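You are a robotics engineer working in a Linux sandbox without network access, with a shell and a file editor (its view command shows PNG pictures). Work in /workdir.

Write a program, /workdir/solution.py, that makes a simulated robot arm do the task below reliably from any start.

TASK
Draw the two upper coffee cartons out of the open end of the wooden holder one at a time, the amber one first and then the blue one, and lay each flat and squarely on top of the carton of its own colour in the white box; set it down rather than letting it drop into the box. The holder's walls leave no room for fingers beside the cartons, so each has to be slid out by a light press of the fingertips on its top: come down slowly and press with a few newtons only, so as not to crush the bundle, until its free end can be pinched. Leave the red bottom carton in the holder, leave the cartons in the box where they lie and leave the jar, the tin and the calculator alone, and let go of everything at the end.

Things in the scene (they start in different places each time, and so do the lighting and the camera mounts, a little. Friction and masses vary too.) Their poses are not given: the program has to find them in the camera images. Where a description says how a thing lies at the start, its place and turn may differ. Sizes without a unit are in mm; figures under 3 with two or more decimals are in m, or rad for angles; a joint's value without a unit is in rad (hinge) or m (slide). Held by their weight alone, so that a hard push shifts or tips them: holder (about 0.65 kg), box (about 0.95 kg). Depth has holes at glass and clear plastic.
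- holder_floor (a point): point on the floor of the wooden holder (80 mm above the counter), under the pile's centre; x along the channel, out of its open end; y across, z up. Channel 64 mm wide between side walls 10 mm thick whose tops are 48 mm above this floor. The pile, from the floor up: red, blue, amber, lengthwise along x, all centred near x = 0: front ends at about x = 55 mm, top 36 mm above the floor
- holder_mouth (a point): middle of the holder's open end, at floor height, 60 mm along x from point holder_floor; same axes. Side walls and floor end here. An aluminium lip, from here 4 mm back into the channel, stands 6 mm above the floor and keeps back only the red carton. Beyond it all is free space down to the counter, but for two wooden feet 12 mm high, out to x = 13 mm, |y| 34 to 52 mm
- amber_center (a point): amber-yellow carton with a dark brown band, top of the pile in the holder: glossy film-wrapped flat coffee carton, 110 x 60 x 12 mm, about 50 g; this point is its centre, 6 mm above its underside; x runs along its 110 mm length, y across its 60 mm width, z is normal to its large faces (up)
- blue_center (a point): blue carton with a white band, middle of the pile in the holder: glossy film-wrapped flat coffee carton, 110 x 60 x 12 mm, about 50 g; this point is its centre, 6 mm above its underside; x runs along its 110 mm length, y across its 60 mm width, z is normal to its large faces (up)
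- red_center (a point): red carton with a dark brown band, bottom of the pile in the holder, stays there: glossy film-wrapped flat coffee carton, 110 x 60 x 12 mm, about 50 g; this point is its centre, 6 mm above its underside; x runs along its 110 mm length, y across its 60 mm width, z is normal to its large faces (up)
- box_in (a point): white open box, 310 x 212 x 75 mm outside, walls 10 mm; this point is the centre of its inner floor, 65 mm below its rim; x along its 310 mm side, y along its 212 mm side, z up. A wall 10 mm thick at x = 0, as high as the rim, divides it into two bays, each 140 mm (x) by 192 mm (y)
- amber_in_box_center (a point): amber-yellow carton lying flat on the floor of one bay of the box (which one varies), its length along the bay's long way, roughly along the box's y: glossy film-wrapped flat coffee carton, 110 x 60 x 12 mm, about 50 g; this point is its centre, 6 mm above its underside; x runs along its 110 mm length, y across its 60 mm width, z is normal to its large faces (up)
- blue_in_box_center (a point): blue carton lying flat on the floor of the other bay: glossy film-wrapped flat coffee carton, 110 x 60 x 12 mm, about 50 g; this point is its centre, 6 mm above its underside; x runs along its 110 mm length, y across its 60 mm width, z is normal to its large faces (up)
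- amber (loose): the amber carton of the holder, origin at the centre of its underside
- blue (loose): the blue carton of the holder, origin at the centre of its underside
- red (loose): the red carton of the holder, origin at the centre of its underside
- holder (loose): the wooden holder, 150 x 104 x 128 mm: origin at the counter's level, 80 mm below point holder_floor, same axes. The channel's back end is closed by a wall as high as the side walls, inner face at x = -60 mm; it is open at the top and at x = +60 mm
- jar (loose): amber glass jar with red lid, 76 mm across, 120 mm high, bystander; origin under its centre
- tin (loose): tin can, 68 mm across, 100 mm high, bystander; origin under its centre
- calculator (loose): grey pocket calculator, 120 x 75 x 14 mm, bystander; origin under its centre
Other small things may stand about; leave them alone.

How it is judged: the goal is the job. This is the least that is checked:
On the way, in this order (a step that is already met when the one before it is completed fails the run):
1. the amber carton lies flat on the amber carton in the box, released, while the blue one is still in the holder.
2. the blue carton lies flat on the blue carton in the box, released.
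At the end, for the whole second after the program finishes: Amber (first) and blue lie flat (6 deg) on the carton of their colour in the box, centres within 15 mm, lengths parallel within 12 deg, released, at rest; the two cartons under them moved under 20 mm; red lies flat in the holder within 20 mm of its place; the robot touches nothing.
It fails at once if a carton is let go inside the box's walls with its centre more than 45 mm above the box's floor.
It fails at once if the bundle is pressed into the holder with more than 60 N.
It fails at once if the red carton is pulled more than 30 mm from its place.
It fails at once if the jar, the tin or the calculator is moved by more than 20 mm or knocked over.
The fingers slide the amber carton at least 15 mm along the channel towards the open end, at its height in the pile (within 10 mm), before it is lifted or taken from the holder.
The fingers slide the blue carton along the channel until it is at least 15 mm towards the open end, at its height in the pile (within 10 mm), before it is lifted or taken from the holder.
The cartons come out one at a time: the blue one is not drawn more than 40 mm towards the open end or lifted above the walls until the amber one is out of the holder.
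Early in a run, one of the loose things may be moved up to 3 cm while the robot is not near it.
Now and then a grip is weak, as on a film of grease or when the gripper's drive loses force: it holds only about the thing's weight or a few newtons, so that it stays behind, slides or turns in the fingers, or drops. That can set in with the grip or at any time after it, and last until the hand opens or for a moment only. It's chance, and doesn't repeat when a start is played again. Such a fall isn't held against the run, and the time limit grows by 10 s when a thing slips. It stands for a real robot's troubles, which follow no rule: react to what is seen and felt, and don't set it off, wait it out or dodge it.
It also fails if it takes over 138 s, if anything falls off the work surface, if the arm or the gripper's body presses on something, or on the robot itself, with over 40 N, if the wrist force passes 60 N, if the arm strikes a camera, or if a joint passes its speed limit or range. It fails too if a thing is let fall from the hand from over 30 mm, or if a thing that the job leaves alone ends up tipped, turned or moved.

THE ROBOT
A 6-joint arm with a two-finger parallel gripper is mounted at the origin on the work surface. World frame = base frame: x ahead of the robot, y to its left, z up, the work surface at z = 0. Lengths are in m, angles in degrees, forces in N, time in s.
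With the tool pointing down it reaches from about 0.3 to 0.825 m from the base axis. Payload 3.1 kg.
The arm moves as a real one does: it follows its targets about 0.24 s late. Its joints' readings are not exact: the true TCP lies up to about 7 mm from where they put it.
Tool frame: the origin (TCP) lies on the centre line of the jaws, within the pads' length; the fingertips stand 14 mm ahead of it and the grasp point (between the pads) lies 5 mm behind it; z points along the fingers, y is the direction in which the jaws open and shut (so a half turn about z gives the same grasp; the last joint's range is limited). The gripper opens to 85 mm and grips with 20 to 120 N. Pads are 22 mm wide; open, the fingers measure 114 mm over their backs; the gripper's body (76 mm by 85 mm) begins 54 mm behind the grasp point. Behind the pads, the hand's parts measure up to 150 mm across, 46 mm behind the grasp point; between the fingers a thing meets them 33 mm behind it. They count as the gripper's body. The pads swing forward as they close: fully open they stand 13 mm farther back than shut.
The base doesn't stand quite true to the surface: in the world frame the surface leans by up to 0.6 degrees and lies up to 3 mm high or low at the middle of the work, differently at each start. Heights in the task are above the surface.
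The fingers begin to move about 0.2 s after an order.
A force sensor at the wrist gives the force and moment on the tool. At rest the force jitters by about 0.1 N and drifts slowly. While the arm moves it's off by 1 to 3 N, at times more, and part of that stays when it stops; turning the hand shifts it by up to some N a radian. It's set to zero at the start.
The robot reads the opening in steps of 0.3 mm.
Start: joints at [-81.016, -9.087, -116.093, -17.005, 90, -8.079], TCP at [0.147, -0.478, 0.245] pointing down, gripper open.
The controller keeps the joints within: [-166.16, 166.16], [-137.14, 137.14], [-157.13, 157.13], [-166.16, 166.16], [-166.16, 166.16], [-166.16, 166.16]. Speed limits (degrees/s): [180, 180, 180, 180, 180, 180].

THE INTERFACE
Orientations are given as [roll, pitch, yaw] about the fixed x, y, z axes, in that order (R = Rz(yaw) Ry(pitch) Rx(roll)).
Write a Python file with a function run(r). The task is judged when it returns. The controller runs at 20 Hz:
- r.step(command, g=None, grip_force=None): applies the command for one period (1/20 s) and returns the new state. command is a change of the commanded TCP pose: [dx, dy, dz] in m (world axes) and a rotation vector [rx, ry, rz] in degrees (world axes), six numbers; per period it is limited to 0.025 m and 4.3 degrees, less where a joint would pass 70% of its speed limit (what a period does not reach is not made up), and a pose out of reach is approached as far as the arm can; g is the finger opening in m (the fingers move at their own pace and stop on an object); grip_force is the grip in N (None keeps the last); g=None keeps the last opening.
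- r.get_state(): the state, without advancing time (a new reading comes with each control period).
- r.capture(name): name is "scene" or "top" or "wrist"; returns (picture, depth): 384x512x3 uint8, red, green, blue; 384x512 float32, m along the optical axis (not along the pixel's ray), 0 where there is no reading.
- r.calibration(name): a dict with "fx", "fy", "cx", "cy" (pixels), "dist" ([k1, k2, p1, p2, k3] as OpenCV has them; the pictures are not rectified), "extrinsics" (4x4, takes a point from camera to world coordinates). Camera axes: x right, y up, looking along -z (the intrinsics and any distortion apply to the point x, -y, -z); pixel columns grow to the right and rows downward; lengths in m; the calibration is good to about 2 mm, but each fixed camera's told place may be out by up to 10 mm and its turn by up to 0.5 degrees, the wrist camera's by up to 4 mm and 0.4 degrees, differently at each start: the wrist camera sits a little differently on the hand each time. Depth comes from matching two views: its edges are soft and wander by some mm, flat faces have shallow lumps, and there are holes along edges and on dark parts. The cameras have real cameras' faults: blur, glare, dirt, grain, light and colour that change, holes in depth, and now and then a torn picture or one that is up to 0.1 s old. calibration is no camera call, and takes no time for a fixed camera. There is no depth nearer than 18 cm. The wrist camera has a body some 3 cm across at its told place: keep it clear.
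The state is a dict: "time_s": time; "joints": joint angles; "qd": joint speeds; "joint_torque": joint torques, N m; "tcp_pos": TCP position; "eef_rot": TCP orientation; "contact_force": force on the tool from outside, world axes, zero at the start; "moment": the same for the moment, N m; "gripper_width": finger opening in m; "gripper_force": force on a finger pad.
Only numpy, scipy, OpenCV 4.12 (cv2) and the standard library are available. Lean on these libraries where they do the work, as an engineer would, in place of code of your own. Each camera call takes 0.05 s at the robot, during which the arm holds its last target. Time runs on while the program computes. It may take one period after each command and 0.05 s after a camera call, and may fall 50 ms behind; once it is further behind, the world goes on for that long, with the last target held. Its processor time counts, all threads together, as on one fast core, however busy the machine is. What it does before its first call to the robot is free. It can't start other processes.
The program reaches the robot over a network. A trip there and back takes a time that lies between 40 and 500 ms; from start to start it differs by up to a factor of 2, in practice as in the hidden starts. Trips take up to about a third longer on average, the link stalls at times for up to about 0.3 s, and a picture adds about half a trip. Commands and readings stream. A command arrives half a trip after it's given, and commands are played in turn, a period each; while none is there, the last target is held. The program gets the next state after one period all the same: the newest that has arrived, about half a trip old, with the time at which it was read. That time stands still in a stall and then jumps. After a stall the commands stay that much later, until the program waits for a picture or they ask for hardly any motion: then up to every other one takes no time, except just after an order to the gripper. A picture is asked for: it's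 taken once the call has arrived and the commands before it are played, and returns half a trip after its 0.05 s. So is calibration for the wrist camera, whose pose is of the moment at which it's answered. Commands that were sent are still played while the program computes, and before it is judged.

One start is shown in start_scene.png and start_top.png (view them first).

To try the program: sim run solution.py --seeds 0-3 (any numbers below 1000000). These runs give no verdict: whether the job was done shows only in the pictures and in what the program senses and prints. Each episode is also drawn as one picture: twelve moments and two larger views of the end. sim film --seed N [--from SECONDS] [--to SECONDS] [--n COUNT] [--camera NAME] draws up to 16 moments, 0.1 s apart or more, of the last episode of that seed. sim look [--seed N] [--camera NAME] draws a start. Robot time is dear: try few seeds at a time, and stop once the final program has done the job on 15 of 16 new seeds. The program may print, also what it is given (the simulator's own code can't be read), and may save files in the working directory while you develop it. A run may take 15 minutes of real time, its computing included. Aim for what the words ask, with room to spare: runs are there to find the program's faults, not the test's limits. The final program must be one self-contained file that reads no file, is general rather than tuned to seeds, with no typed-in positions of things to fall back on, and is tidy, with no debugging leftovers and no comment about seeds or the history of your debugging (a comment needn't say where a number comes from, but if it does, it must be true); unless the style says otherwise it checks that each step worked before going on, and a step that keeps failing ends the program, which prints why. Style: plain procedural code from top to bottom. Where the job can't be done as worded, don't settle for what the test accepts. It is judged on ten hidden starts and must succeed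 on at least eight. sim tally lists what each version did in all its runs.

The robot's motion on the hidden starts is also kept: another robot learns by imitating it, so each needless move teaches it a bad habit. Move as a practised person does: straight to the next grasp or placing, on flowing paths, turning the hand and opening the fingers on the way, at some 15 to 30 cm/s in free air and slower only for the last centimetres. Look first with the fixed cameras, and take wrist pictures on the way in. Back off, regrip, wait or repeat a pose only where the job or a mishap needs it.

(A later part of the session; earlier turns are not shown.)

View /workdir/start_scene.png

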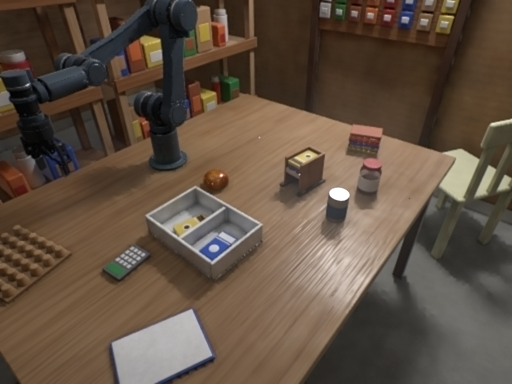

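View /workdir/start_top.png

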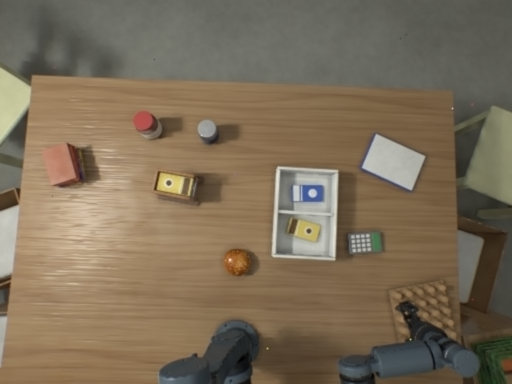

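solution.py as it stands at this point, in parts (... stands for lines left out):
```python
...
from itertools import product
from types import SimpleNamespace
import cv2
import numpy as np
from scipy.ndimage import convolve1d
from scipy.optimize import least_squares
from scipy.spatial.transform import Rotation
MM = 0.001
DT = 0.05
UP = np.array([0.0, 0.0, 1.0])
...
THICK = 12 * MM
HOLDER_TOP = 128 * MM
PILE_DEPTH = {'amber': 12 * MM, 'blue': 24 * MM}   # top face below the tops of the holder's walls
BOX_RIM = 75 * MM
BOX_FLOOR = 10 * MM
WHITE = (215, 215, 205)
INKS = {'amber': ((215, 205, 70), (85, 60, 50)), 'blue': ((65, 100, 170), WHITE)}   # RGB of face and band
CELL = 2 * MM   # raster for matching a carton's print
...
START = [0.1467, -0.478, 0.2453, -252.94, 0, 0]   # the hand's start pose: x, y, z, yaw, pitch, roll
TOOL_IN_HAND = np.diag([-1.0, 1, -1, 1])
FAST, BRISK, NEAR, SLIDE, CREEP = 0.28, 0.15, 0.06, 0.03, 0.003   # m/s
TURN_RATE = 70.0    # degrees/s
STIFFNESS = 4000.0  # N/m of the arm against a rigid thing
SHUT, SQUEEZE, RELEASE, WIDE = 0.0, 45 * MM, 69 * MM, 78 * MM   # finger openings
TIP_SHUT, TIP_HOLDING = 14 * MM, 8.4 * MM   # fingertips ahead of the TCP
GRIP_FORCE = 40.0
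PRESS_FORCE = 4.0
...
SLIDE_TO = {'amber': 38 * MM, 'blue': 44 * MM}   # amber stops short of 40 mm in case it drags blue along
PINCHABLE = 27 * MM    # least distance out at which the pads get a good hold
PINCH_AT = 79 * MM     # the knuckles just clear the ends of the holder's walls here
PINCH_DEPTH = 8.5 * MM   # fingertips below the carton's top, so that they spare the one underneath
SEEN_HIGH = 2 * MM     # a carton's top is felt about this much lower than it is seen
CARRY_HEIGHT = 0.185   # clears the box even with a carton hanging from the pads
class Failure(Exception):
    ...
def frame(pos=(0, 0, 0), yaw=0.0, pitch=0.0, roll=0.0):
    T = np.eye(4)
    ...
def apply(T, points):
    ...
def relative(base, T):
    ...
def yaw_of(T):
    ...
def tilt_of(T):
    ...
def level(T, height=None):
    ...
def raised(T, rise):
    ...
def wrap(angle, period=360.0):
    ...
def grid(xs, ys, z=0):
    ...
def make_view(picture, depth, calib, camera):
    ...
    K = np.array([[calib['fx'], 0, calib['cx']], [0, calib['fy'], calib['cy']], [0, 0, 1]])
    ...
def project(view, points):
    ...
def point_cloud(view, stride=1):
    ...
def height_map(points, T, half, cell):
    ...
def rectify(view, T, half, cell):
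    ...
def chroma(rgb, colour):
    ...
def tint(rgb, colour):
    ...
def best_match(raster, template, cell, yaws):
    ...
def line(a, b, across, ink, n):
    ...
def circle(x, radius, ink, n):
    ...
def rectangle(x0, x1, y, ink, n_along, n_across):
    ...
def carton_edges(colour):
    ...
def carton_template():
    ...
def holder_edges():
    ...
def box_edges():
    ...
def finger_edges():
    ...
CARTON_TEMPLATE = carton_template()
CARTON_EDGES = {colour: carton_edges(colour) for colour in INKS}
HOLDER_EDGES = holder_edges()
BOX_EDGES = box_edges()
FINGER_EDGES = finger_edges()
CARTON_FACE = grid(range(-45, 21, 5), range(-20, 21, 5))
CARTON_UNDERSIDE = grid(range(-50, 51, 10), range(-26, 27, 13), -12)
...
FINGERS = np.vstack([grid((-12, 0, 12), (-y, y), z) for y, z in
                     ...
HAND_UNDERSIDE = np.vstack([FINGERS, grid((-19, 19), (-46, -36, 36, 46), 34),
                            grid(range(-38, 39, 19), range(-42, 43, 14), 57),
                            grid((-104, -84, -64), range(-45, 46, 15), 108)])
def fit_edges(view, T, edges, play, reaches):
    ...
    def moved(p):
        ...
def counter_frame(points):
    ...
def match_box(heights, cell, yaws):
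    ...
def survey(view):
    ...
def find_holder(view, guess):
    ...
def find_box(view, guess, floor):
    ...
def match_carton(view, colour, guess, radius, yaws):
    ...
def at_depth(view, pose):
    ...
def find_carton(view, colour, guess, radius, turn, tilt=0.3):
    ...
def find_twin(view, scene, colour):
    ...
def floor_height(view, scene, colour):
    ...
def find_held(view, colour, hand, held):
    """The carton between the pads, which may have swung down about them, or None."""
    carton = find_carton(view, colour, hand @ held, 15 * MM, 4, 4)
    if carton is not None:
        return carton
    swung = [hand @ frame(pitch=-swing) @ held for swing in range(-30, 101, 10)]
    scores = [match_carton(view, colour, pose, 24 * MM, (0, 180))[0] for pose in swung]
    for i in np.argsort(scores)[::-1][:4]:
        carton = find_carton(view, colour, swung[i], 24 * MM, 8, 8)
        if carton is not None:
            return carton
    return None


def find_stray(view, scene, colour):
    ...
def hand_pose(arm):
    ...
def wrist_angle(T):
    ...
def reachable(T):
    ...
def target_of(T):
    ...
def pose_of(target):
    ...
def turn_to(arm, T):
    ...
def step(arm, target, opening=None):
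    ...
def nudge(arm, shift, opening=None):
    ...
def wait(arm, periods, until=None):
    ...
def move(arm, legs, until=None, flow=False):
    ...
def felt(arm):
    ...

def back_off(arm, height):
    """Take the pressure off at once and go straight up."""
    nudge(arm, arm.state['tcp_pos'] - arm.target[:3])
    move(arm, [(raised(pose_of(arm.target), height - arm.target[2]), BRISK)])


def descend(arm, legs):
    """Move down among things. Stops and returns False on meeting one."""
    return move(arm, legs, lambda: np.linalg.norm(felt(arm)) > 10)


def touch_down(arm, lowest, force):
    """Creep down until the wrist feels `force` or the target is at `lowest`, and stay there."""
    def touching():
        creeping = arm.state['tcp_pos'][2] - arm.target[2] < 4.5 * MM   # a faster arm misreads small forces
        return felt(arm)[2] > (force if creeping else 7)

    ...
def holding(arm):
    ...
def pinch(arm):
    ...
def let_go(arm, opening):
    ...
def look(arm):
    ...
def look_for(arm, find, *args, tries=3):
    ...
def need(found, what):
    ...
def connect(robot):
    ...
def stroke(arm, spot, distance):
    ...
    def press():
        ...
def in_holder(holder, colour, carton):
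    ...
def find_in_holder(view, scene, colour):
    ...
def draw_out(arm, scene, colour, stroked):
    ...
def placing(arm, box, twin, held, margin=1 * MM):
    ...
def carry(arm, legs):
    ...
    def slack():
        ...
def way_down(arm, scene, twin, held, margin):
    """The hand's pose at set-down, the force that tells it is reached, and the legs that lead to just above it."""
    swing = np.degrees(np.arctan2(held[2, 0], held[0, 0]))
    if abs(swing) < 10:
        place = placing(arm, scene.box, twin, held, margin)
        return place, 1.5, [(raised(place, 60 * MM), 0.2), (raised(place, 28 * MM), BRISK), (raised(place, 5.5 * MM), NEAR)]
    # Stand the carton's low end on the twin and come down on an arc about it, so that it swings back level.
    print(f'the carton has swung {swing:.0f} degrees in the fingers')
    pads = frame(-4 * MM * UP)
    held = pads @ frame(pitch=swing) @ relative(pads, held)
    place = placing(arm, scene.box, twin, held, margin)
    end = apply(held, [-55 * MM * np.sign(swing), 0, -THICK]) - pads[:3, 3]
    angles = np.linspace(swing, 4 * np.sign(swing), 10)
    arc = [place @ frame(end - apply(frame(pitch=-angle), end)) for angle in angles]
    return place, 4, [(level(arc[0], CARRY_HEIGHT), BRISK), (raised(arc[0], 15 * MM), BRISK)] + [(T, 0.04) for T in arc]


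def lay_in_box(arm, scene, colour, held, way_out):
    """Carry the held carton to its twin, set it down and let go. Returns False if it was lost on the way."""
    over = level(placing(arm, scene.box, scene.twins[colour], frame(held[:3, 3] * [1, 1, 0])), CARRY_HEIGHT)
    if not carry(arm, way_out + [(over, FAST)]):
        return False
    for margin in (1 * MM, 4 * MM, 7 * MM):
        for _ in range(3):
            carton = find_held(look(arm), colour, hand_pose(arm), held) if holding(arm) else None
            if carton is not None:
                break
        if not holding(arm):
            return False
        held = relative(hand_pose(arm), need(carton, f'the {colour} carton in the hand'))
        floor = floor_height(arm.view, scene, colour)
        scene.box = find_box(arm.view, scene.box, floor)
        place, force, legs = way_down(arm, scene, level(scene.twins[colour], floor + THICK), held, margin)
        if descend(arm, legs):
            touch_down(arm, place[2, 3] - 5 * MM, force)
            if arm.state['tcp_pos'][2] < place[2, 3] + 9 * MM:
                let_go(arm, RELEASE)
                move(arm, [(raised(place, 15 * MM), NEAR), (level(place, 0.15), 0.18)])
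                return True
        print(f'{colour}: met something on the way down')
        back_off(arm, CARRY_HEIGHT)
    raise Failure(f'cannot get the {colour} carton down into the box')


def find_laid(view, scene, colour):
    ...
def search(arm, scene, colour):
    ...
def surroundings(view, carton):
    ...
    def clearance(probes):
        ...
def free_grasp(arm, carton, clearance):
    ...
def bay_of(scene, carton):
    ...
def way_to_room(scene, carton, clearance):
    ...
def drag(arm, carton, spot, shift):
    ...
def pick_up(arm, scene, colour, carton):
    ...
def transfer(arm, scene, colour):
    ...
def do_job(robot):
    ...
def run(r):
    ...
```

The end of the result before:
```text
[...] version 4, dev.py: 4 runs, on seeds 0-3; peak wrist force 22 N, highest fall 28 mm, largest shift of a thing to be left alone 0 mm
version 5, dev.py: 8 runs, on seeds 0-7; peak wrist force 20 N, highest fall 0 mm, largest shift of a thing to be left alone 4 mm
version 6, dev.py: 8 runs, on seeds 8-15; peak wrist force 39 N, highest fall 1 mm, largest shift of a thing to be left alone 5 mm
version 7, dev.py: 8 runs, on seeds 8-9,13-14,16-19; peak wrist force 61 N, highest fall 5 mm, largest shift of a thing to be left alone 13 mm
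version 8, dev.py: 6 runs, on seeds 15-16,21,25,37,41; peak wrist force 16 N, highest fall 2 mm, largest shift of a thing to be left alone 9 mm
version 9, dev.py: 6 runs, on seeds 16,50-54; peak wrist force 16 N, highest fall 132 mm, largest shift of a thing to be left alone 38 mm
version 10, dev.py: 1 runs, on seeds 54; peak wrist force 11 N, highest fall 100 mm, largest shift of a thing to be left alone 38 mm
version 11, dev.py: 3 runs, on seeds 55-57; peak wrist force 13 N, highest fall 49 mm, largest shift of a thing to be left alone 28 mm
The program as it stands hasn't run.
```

```bash
cd /workdir && cat -n solution.py | sed -n 900,1100p; sim --help
```

```text
   900	
   901	
   902	def drag(arm, carton, spot, shift):
   903	    """Press on a spot of a carton with the shut fingertips and drag it."""
   904	    hand = min((frame(spot + TIP_SHUT * UP, yaw_of(carton) + end) for end in (0, 180)), key=lambda T: turn_to(arm, T))
   905	    move(arm, [(level(hand, arm.target[2]), FAST, SHUT)])
   906	    slope = 10 * MM * np.tan(np.radians(min(tilt_of(carton), 60)))
   907	    if descend(arm, [(raised(hand, slope + 25 * MM), BRISK), (raised(hand, slope + 2 * MM), SLIDE)]):
   908	        touch_down(arm, hand[2, 3] - 20 * MM, 2.5)
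   909	        move(arm, [(frame(shift - 0.7 * MM * UP) @ pose_of(arm.target), SLIDE)])
   910	        move(arm, [(raised(pose_of(arm.target), 15 * MM), NEAR)], flow=True)
   911	    else:
   912	        back_off(arm, hand[2, 3] + 40 * MM)
   913	
   914	
   915	def pick_up(arm, scene, colour, carton):
   916	    """Pinch a carton that lies loose. Returns its pose in the hand and the legs that lift it, or None."""
   917	    clearance = surroundings(arm.view, carton)
   918	    grasp = free_grasp(arm, carton, clearance)
   919	    if grasp is None:
   920	        print(f'{colour}: no room for the fingers, dragging it clear')
   921	        drag(arm, carton, *way_to_room(scene, carton, clearance))
   922	        return None
   923	    above = grasp @ frame(60 * MM * UP)
   924	    high = raised(above, max(0.17 - above[2, 3], 0))
   925	    move(arm, [(high, FAST, RELEASE)], flow=True)
   926	    if not descend(arm, [(above, BRISK), (grasp @ frame(25 * MM * UP), 0.1), (grasp, SLIDE)]):
   927	        back_off(arm, high[2, 3])
   928	        return None
   929	    wait(arm, 3)
   930	    if not pinch(arm):
   931	        let_go(arm, RELEASE)
   932	        move(arm, [(above, NEAR)])
   933	        return None
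   934	    held = relative(grasp, carton)
   935	    held = held if held[0, 0] > -abs(held[2, 0]) / 2 else held @ frame(yaw=180)
   936	    lift = [(raised(grasp, 20 * MM), NEAR), (raised(grasp, 70 * MM), BRISK), (level(grasp, CARRY_HEIGHT), BRISK)]
   937	    if bay_of(scene, carton) != colour:
   938	        return held, lift
   939	    # Its fall may have shifted the twin, which shows beside the held carton from over the other bay.
   940	    other = next(bay for name, bay in scene.bays.items() if name != colour)
   941	    if not carry(arm, lift + [(frame([*other[:2, 3], CARRY_HEIGHT], yaw_of(grasp)), FAST)]):
   942	        return None
   943	    twin = find_carton(look(arm), colour, scene.twins[colour], 25 * MM, 20)
   944	    if twin is not None and abs(twin[2, 3] - scene.twins[colour][2, 3]) < 10 * MM:
   945	        scene.twins[colour] = twin
   946	    return held, []
   947	
   948	
   949	# ---------------------------------------------------------------- the job
   950	
   951	def transfer(arm, scene, colour):
   952	    """Get one carton from the holder on to its twin, taking it again after each mishap."""
   953	    taken = draw_out(arm, scene, colour, stroked=False)
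   954	    for _ in range(6):
   955	        if taken and lay_in_box(arm, scene, colour, *taken) and look_for(arm, find_laid, scene, colour, tries=2) is not None:
   956	            return
   957	        if arm.state['time_s'] > 125:
   958	            break
   959	        print(f'{colour}: not on its twin, looking for it')
   960	        carton = search(arm, scene, colour)
   961	        if find_laid(arm.view, scene, colour) is not None:
   962	            return
   963	        if in_holder(scene.holder, colour, carton):
   964	            taken = draw_out(arm, scene, colour, stroked=True)
   965	        else:
   966	            taken = pick_up(arm, scene, colour, carton)
   967	    raise Failure(f'cannot get the {colour} carton on to its twin')
   968	
   969	
   970	def do_job(robot):
   971	    arm = connect(robot)
   972	    top = robot.calibration('top')
   973	    surveys = (survey(make_view(*robot.capture('top'), top, top['extrinsics'])) for _ in range(5))
   974	    scene = need(next(filter(None, surveys), None), 'the holder and the box')
   975	
   976	    # The carton in the hand will hide its twin, so the amber twin is seen on the way to the holder
   977	    # and the blue one as the hand leaves the amber stack.
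   978	    half_turned = (arm.target[3] + target_of(scene.holder)[3]) / 2
   979	    move(arm, [(frame([*scene.bays['amber'][:2, 3], 0.21], half_turned) @ frame([0.15, 0, 0]), FAST, SHUT)])
   980	    scene.twins['amber'] = need(look_for(arm, find_twin, scene, 'amber'), 'the amber carton in the box')
   981	    scene.box = find_box(arm.view, scene.box, scene.twins['amber'][2, 3] - THICK)
   982	    transfer(arm, scene, 'amber')
   983	
   984	    twin = find_twin(arm.view, scene, 'blue')
   985	    if twin is None:
   986	        move(arm, [(frame([*scene.bays['blue'][:2, 3], 0.18], arm.target[3]) @ frame([70 * MM, 0, 0]), FAST)])
   987	        twin = look_for(arm, find_twin, scene, 'blue')
   988	    scene.twins['blue'] = need(twin, 'the blue carton in the box')
   989	    transfer(arm, scene, 'blue')
   990	
   991	
   992	def run(r):
   993	    try:
   994	        do_job(r)
   995	        print('done: both cartons lie on their twins')
   996	    except Failure as failure:
   997	        print('stopped:', failure)
usage: sim [-h] {run,look,film,tally} ...

positional arguments:
  {run,look,film,tally}

options:
  -h, --help            show this help message and exit
```

```bash
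cd /workdir && cat > e.py <<'EOF'
exec(open('ed.py').read())
rep('''def descend(arm, legs):
    """Move down among things. Stops and returns False on meeting one."""
    return move(arm, legs, lambda: np.linalg.norm(felt(arm)) > 10)
''','''def descend(arm, legs, expected=0.0):
    """Move down among things. Stops and returns False on feeling much more than the expected force."""
    return move(arm, legs, lambda: np.linalg.norm(felt(arm)) > expected + 9)
''')
rep("(force if creeping else 7)","(force if creeping else force + 5.5)")
between("    # Stand the carton's low end on the twin","def lay_in_box",'''    # Stand the carton's low end on the twin and come down on an arc about it, so that it swings back level.
    # If it hangs too steeply to give way, the hand starts out leaning.
    print(f'the carton has swung {swing:.0f} degrees in the fingers')
    pads = frame(-4 * MM * UP)
    held = pads @ frame(pitch=swing) @ relative(pads, held)
    place = placing(arm, scene.box, twin, held, margin)
    end = apply(held, [-55 * MM * np.sign(swing), 0, -THICK]) - pads[:3, 3]
    slope = min(swing, 50)
    arc = [place @ frame(end - apply(frame(pitch=-slope * left), end)) @ pads @ frame(pitch=(swing - slope) * left)
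           @ np.linalg.inv(pads) for left in np.linspace(1, 3 / abs(swing), 10)]
    legs = [(raised(arc[0], CARRY_HEIGHT - arc[0][2, 3]), BRISK), (raised(arc[0], 15 * MM), BRISK)]
    return place, 11, legs + [(T, 0.04) for T in arc]


''')
rep("        if descend(arm, legs):\n            touch_down(arm, place","        if descend(arm, legs, force):\n            touch_down(arm, place")
rep("range(-30, 101, 10)","range(-30, 111, 10)")
save()
EOF
python3 e.py
(cat solution.py; echo "MODE='swing';RANGE=(0.13,0.2);TIMES=1;LEN=(3,5);WIDTH=0.0601"; cat hook.py harness.py) > dev.py; sim run dev.py --seeds 57-59 | grep -v -E "drawn|printed"
```

```text
seed 57: ran (56.55 s, 0.34 s of it while the program computed)
  peaks (forces smoothed over 0.04 s; joint_speed as a share of its limit): {'wrist_N': 7.19, 'joint_speed': 0.31}
    6.1 find_in_holder <[609.   70.8 124.5] -103.7 t0.0> <[ 0.9  0.6 -9.7] 0.0 t0.1>
    11.3 stroke dz -0.2 F [0 0 0 0 0 0 0 0 0 0 0 0 0 0 0 0 0 0 1 3 5 5 5 5 6 5 5]
    14.3 draw_out <[-41.8   0.    2.1] 0.0 t0.0>
    16.3 HOOK 0.16 4
    17.2 find_held <[-42.3   0.4 -43.1] -0.2 t26.1>
    amber: not on its twin, looking for it
    18.7 find_stray <[ 536.  -275.3   31.9] -109.5 t1.7>
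    20.1 search <[ 536.9 -276.6   30.6] -109.4 t0.9>
    20.1 find_laid None
    20.2 free_grasp <[ 528.9 -299.2   28.7] -109.4 t0.9>
    27.2 pick_up <[-24.    0.    2.1] 0.0 t0.0>
    29.0 find_held <[-26.2   0.6   4.3] -0.2 t1.6>
    29.0 way_down <[ 512.8 -264.3   28.6] -85.1 t2.3>
    32.8 touch_down 0.8 [-0.2  0.1  2.1]
    35.2 find_laid <[-1.5  0.  16.8] -0.1 t1.0>
    37.5 find_in_holder <[609.5  69.2 125.5] -104.3 t0.0> <[ -0.   -0.2 -22.3] -0.3 t0.1>
    42.8 stroke dz 0.0 F [0 0 0 0 0 0 0 0 0 0 0 0 0 0 0 0 0 1 1 3 5 5 5 5 5 5 5 5]
    45.8 draw_out <[-37.5  -0.    2.1] 0.0 t0.0>
    48.8 find_held <[-36.9  -0.    1.8] 0.8 t0.4>
    48.8 way_down <[ 671.7 -257.1   30.2] -81.1 t0.4>
    52.7 touch_down 0.5 [-0.1  0.4  1.9]
    55.0 find_laid <[-0.9 -0.4 12. ] 0.3 t1.0>
    done: both cartons lie on their twins
    WEAK 148 [(17.3, 0, 45), (25.4, 24, 59), (27.9, 24, 59), (29.8, 24, 59), (31.3, 24, 59), (32.7, 24, 59)]
    saved /workdir/data/r22022299.pkl
seed 58: ran (49.0 s, 0.17 s of it while the program computed)
  peaks (forces smoothed over 0.04 s; joint_speed as a share of its limit): {'wrist_N': 22.41, 'joint_speed': 0.28}
    6.4 find_in_holder <[587.6 322.7 126.7] -89.0 t0.0> <[  1.1  -0.8 -12. ] -0.1 t0.0>
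    12.0 stroke dz -1.6 F [0 0 0 0 0 0 0 0 0 0 0 0 0 0 0 0 0 0 0 0 1 2 3 5 5 5 5 5 5 5]
    15.3 draw_out <[-40.2  -0.    2.1] 0.0 t0.0>
    17.2 HOOK 0.17 4
    18.3 find_held <[-37.5   0.5 -14.4] -0.3 t24.4>
    the carton has swung 24 degrees in the fingers
    18.3 way_down <[434.4 -59.1  26.2] -100.5 t1.2>
    23.4 touch_down 1.0 [-2.7 -0.2 12.2]
    25.7 find_laid None
    26.3 find_laid <[ 7.3 -2.7 16.2] 0.3 t0.7>
    29.3 find_in_holder <[586.4 320.7 125.2] -89.3 t0.0> <[ -0.3  -0.3 -23.9] -0.6 t0.1>
    34.6 stroke dz 0.0 F [0 0 0 0 0 0 0 0 0 0 0 0 0 0 0 0 0 1 2 4 5 5 5 5 5 5 5 5]
    37.5 draw_out <[-36.   -0.    2.1] 0.0 t0.0>
    40.5 find_held <[-36.3   0.1   1.5] 0.6 t0.3>
    40.5 way_down <[585.2 -61.9  30.5] -98.7 t0.8>
    45.2 touch_down -2.1 [-0.4  0.1  2.6]
    47.5 find_laid <[ 0.  -1.1 14.1] 0.2 t1.1>
    done: both cartons lie on their twins
    WEAK 3 [(17.8, 6, 60), (17.8, 3, 60), (17.8, 3, 60)]
    saved /workdir/data/r22020807.pkl
seed 59: ran (53.33 s, 0.22 s of it while the program computed)
  peaks (forces smoothed over 0.04 s; joint_speed as a share of its limit): {'wrist_N': 8.49, 'joint_speed': 0.2}
    7.4 find_in_holder <[603.  296.9 121.9] -95.6 t0.0> <[-0.6  0.5 -9.3] -0.1 t0.2>
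    12.6 stroke dz 0.5 F [0 0 0 0 0 0 0 0 0 0 0 0 0 0 0 0 0 0 1 2 4 6 6 5 5 5 5]
    15.8 draw_out <[-43.2  -0.    2.1] 0.0 t0.0>
    17.8 HOOK 0.17 3
    19.6 find_held <[-31.3   0.3 -33.9] -0.6 t46.9>
    the carton has swung 47 degrees in the fingers
    19.6 way_down <[ 521.3 -280.8   36.5] -90.6 t2.2>
    27.0 touch_down -5.1 [-0.6  0.1  8.5]
    29.5 find_laid <[ 3.3 -0.3 17.9] 0.5 t0.8>
    32.7 find_in_holder <[603.  295.2 121.6] -96.5 t0.0> <[ -0.7   0.9 -20.8] 0.4 t0.3>
    38.4 stroke dz 0.1 F [0 0 0 0 0 0 0 0 0 0 0 0 0 0 0 0 0 0 0 0 1 4 5 6 7 6 5 5 5 5]
    41.6 draw_out <[-37.7  -0.    2.1] 0.0 t0.0>
    45.7 find_held <[-36.5  -0.6   1. ] 1.2 t1.0>
    45.7 way_down <[ 367.4 -261.    34.6] -101.7 t3.8>
    49.4 touch_down 1.3 [-0.3  0.1  2.4]
    51.8 find_laid <[-1.3 -1.3 10.7] 0.4 t1.5>
    done: both cartons lie on their twins
    WEAK 3 [(18.5, 7, 60), (18.5, 1, 60), (18.6, 1, 60)]
    saved /workdir/data/r22021244.pkl
3 run
```

```bash
cd /workdir && python3 - <<'EOF'
import ast,re,collections
s=open('solution.py').read();t=ast.parse(s)
names=[n.name for n in t.body if isinstance(n,(ast.FunctionDef,ast.ClassDef))]+[x.id for n in t.body if isinstance(n,ast.Assign) for x in ast.walk(n.targets[0]) if isinstance(x,ast.Name)]
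print([n for n in names if len(re.findall(r'\b'+n+r'\b',s))<2], max(map(len,s.splitlines())))
for f in t.body:
    if isinstance(f,ast.FunctionDef):
        st={x.id for x in ast.walk(f) if isinstance(x,ast.Name) and isinstance(x.ctx,ast.Store)}|{a.arg for a in f.args.args}
        ld={x.id for x in ast.walk(f) if isinstance(x,ast.Name) and isinstance(x.ctx,ast.Load)}
        if st-ld-{'_'}: print(f.name,st-ld)
EOF
sim run solution.py --seeds 100-103; sim tally | tail -3
```

```text
['run'] 128
seed 100: ran (47.89 s, 0.15 s of it while the program computed)
  peaks (forces smoothed over 0.04 s; joint_speed as a share of its limit): {'wrist_N': 8.13, 'joint_speed': 0.23}
  printed:
    done: both cartons lie on their twins
seed 101: ran (59.55 s, 0.17 s of it while the program computed)
  peaks (forces smoothed over 0.04 s; joint_speed as a share of its limit): {'wrist_N': 9.64, 'joint_speed': 0.22}
  printed:
    the grip has gone slack, taking it afresh
    blue: not on its twin, looking for it
    done: both cartons lie on their twins
seed 102: ran (46.77 s, 0.18 s of it while the program computed)
  peaks (forces smoothed over 0.04 s; joint_speed as a share of its limit): {'wrist_N': 8.17, 'joint_speed': 0.23}
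  printed:
    done: both cartons lie on their twins
seed 103: ran (51.67 s, 0.11 s of it while the program computed)
  peaks (forces smoothed over 0.04 s; joint_speed as a share of its limit): {'wrist_N': 10.37, 'joint_speed': 0.21}
  printed:
    done: both cartons lie on their twins
seed 100 drawn, picture: /workdir/pics/film_65_100.png
seed 101 drawn, picture: /workdir/pics/film_65_101.png
seed 102 drawn, picture: /workdir/pics/film_65_102.png
seed 103 drawn, picture: /workdir/pics/film_65_103.png
4 run
version 11, dev.py: 3 runs, on seeds 55-57; peak wrist force 13 N, highest fall 49 mm, largest shift of a thing to be left alone 28 mm
version 12, dev.py: 3 runs, on seeds 57-59; peak wrist force 22 N, highest fall 80 mm, largest shift of a thing to be left alone 29 mm
version 13, solution.py as it stands: 4 runs, on seeds 100-103; peak wrist force 10 N, highest fall 17 mm, largest shift of a thing to be left alone 0 mm
```

View /workdir/pics/film_65_101.png

```bash
cd /workdir && ls pics | tail -20; python3 -c "
import cv2;print(cv2.imread('pics/film_65_101.png').shape)"
```

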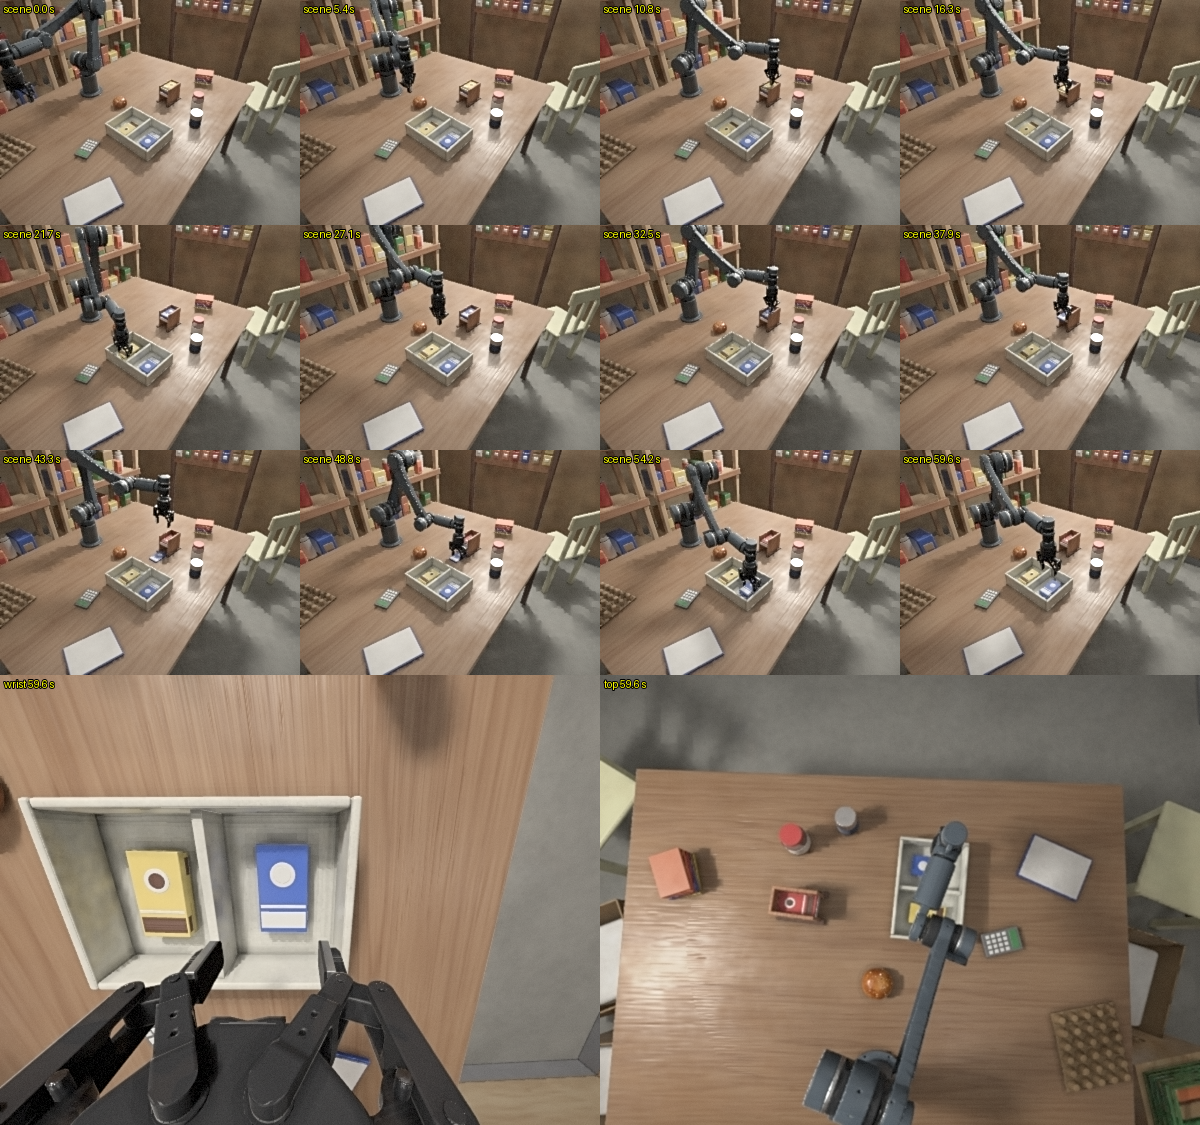

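```text
look_14.png
look_15.png
look_16.png
look_17.png
look_18.png
look_19.png
look_2.png
look_20.png
look_21.png
look_22.png
look_23.png
look_24.png
look_3.png
look_4.png
look_5.png
look_6.png
look_7.png
look_8.png
look_9.png
part_0_16.png
(1125, 1200, 3)
```

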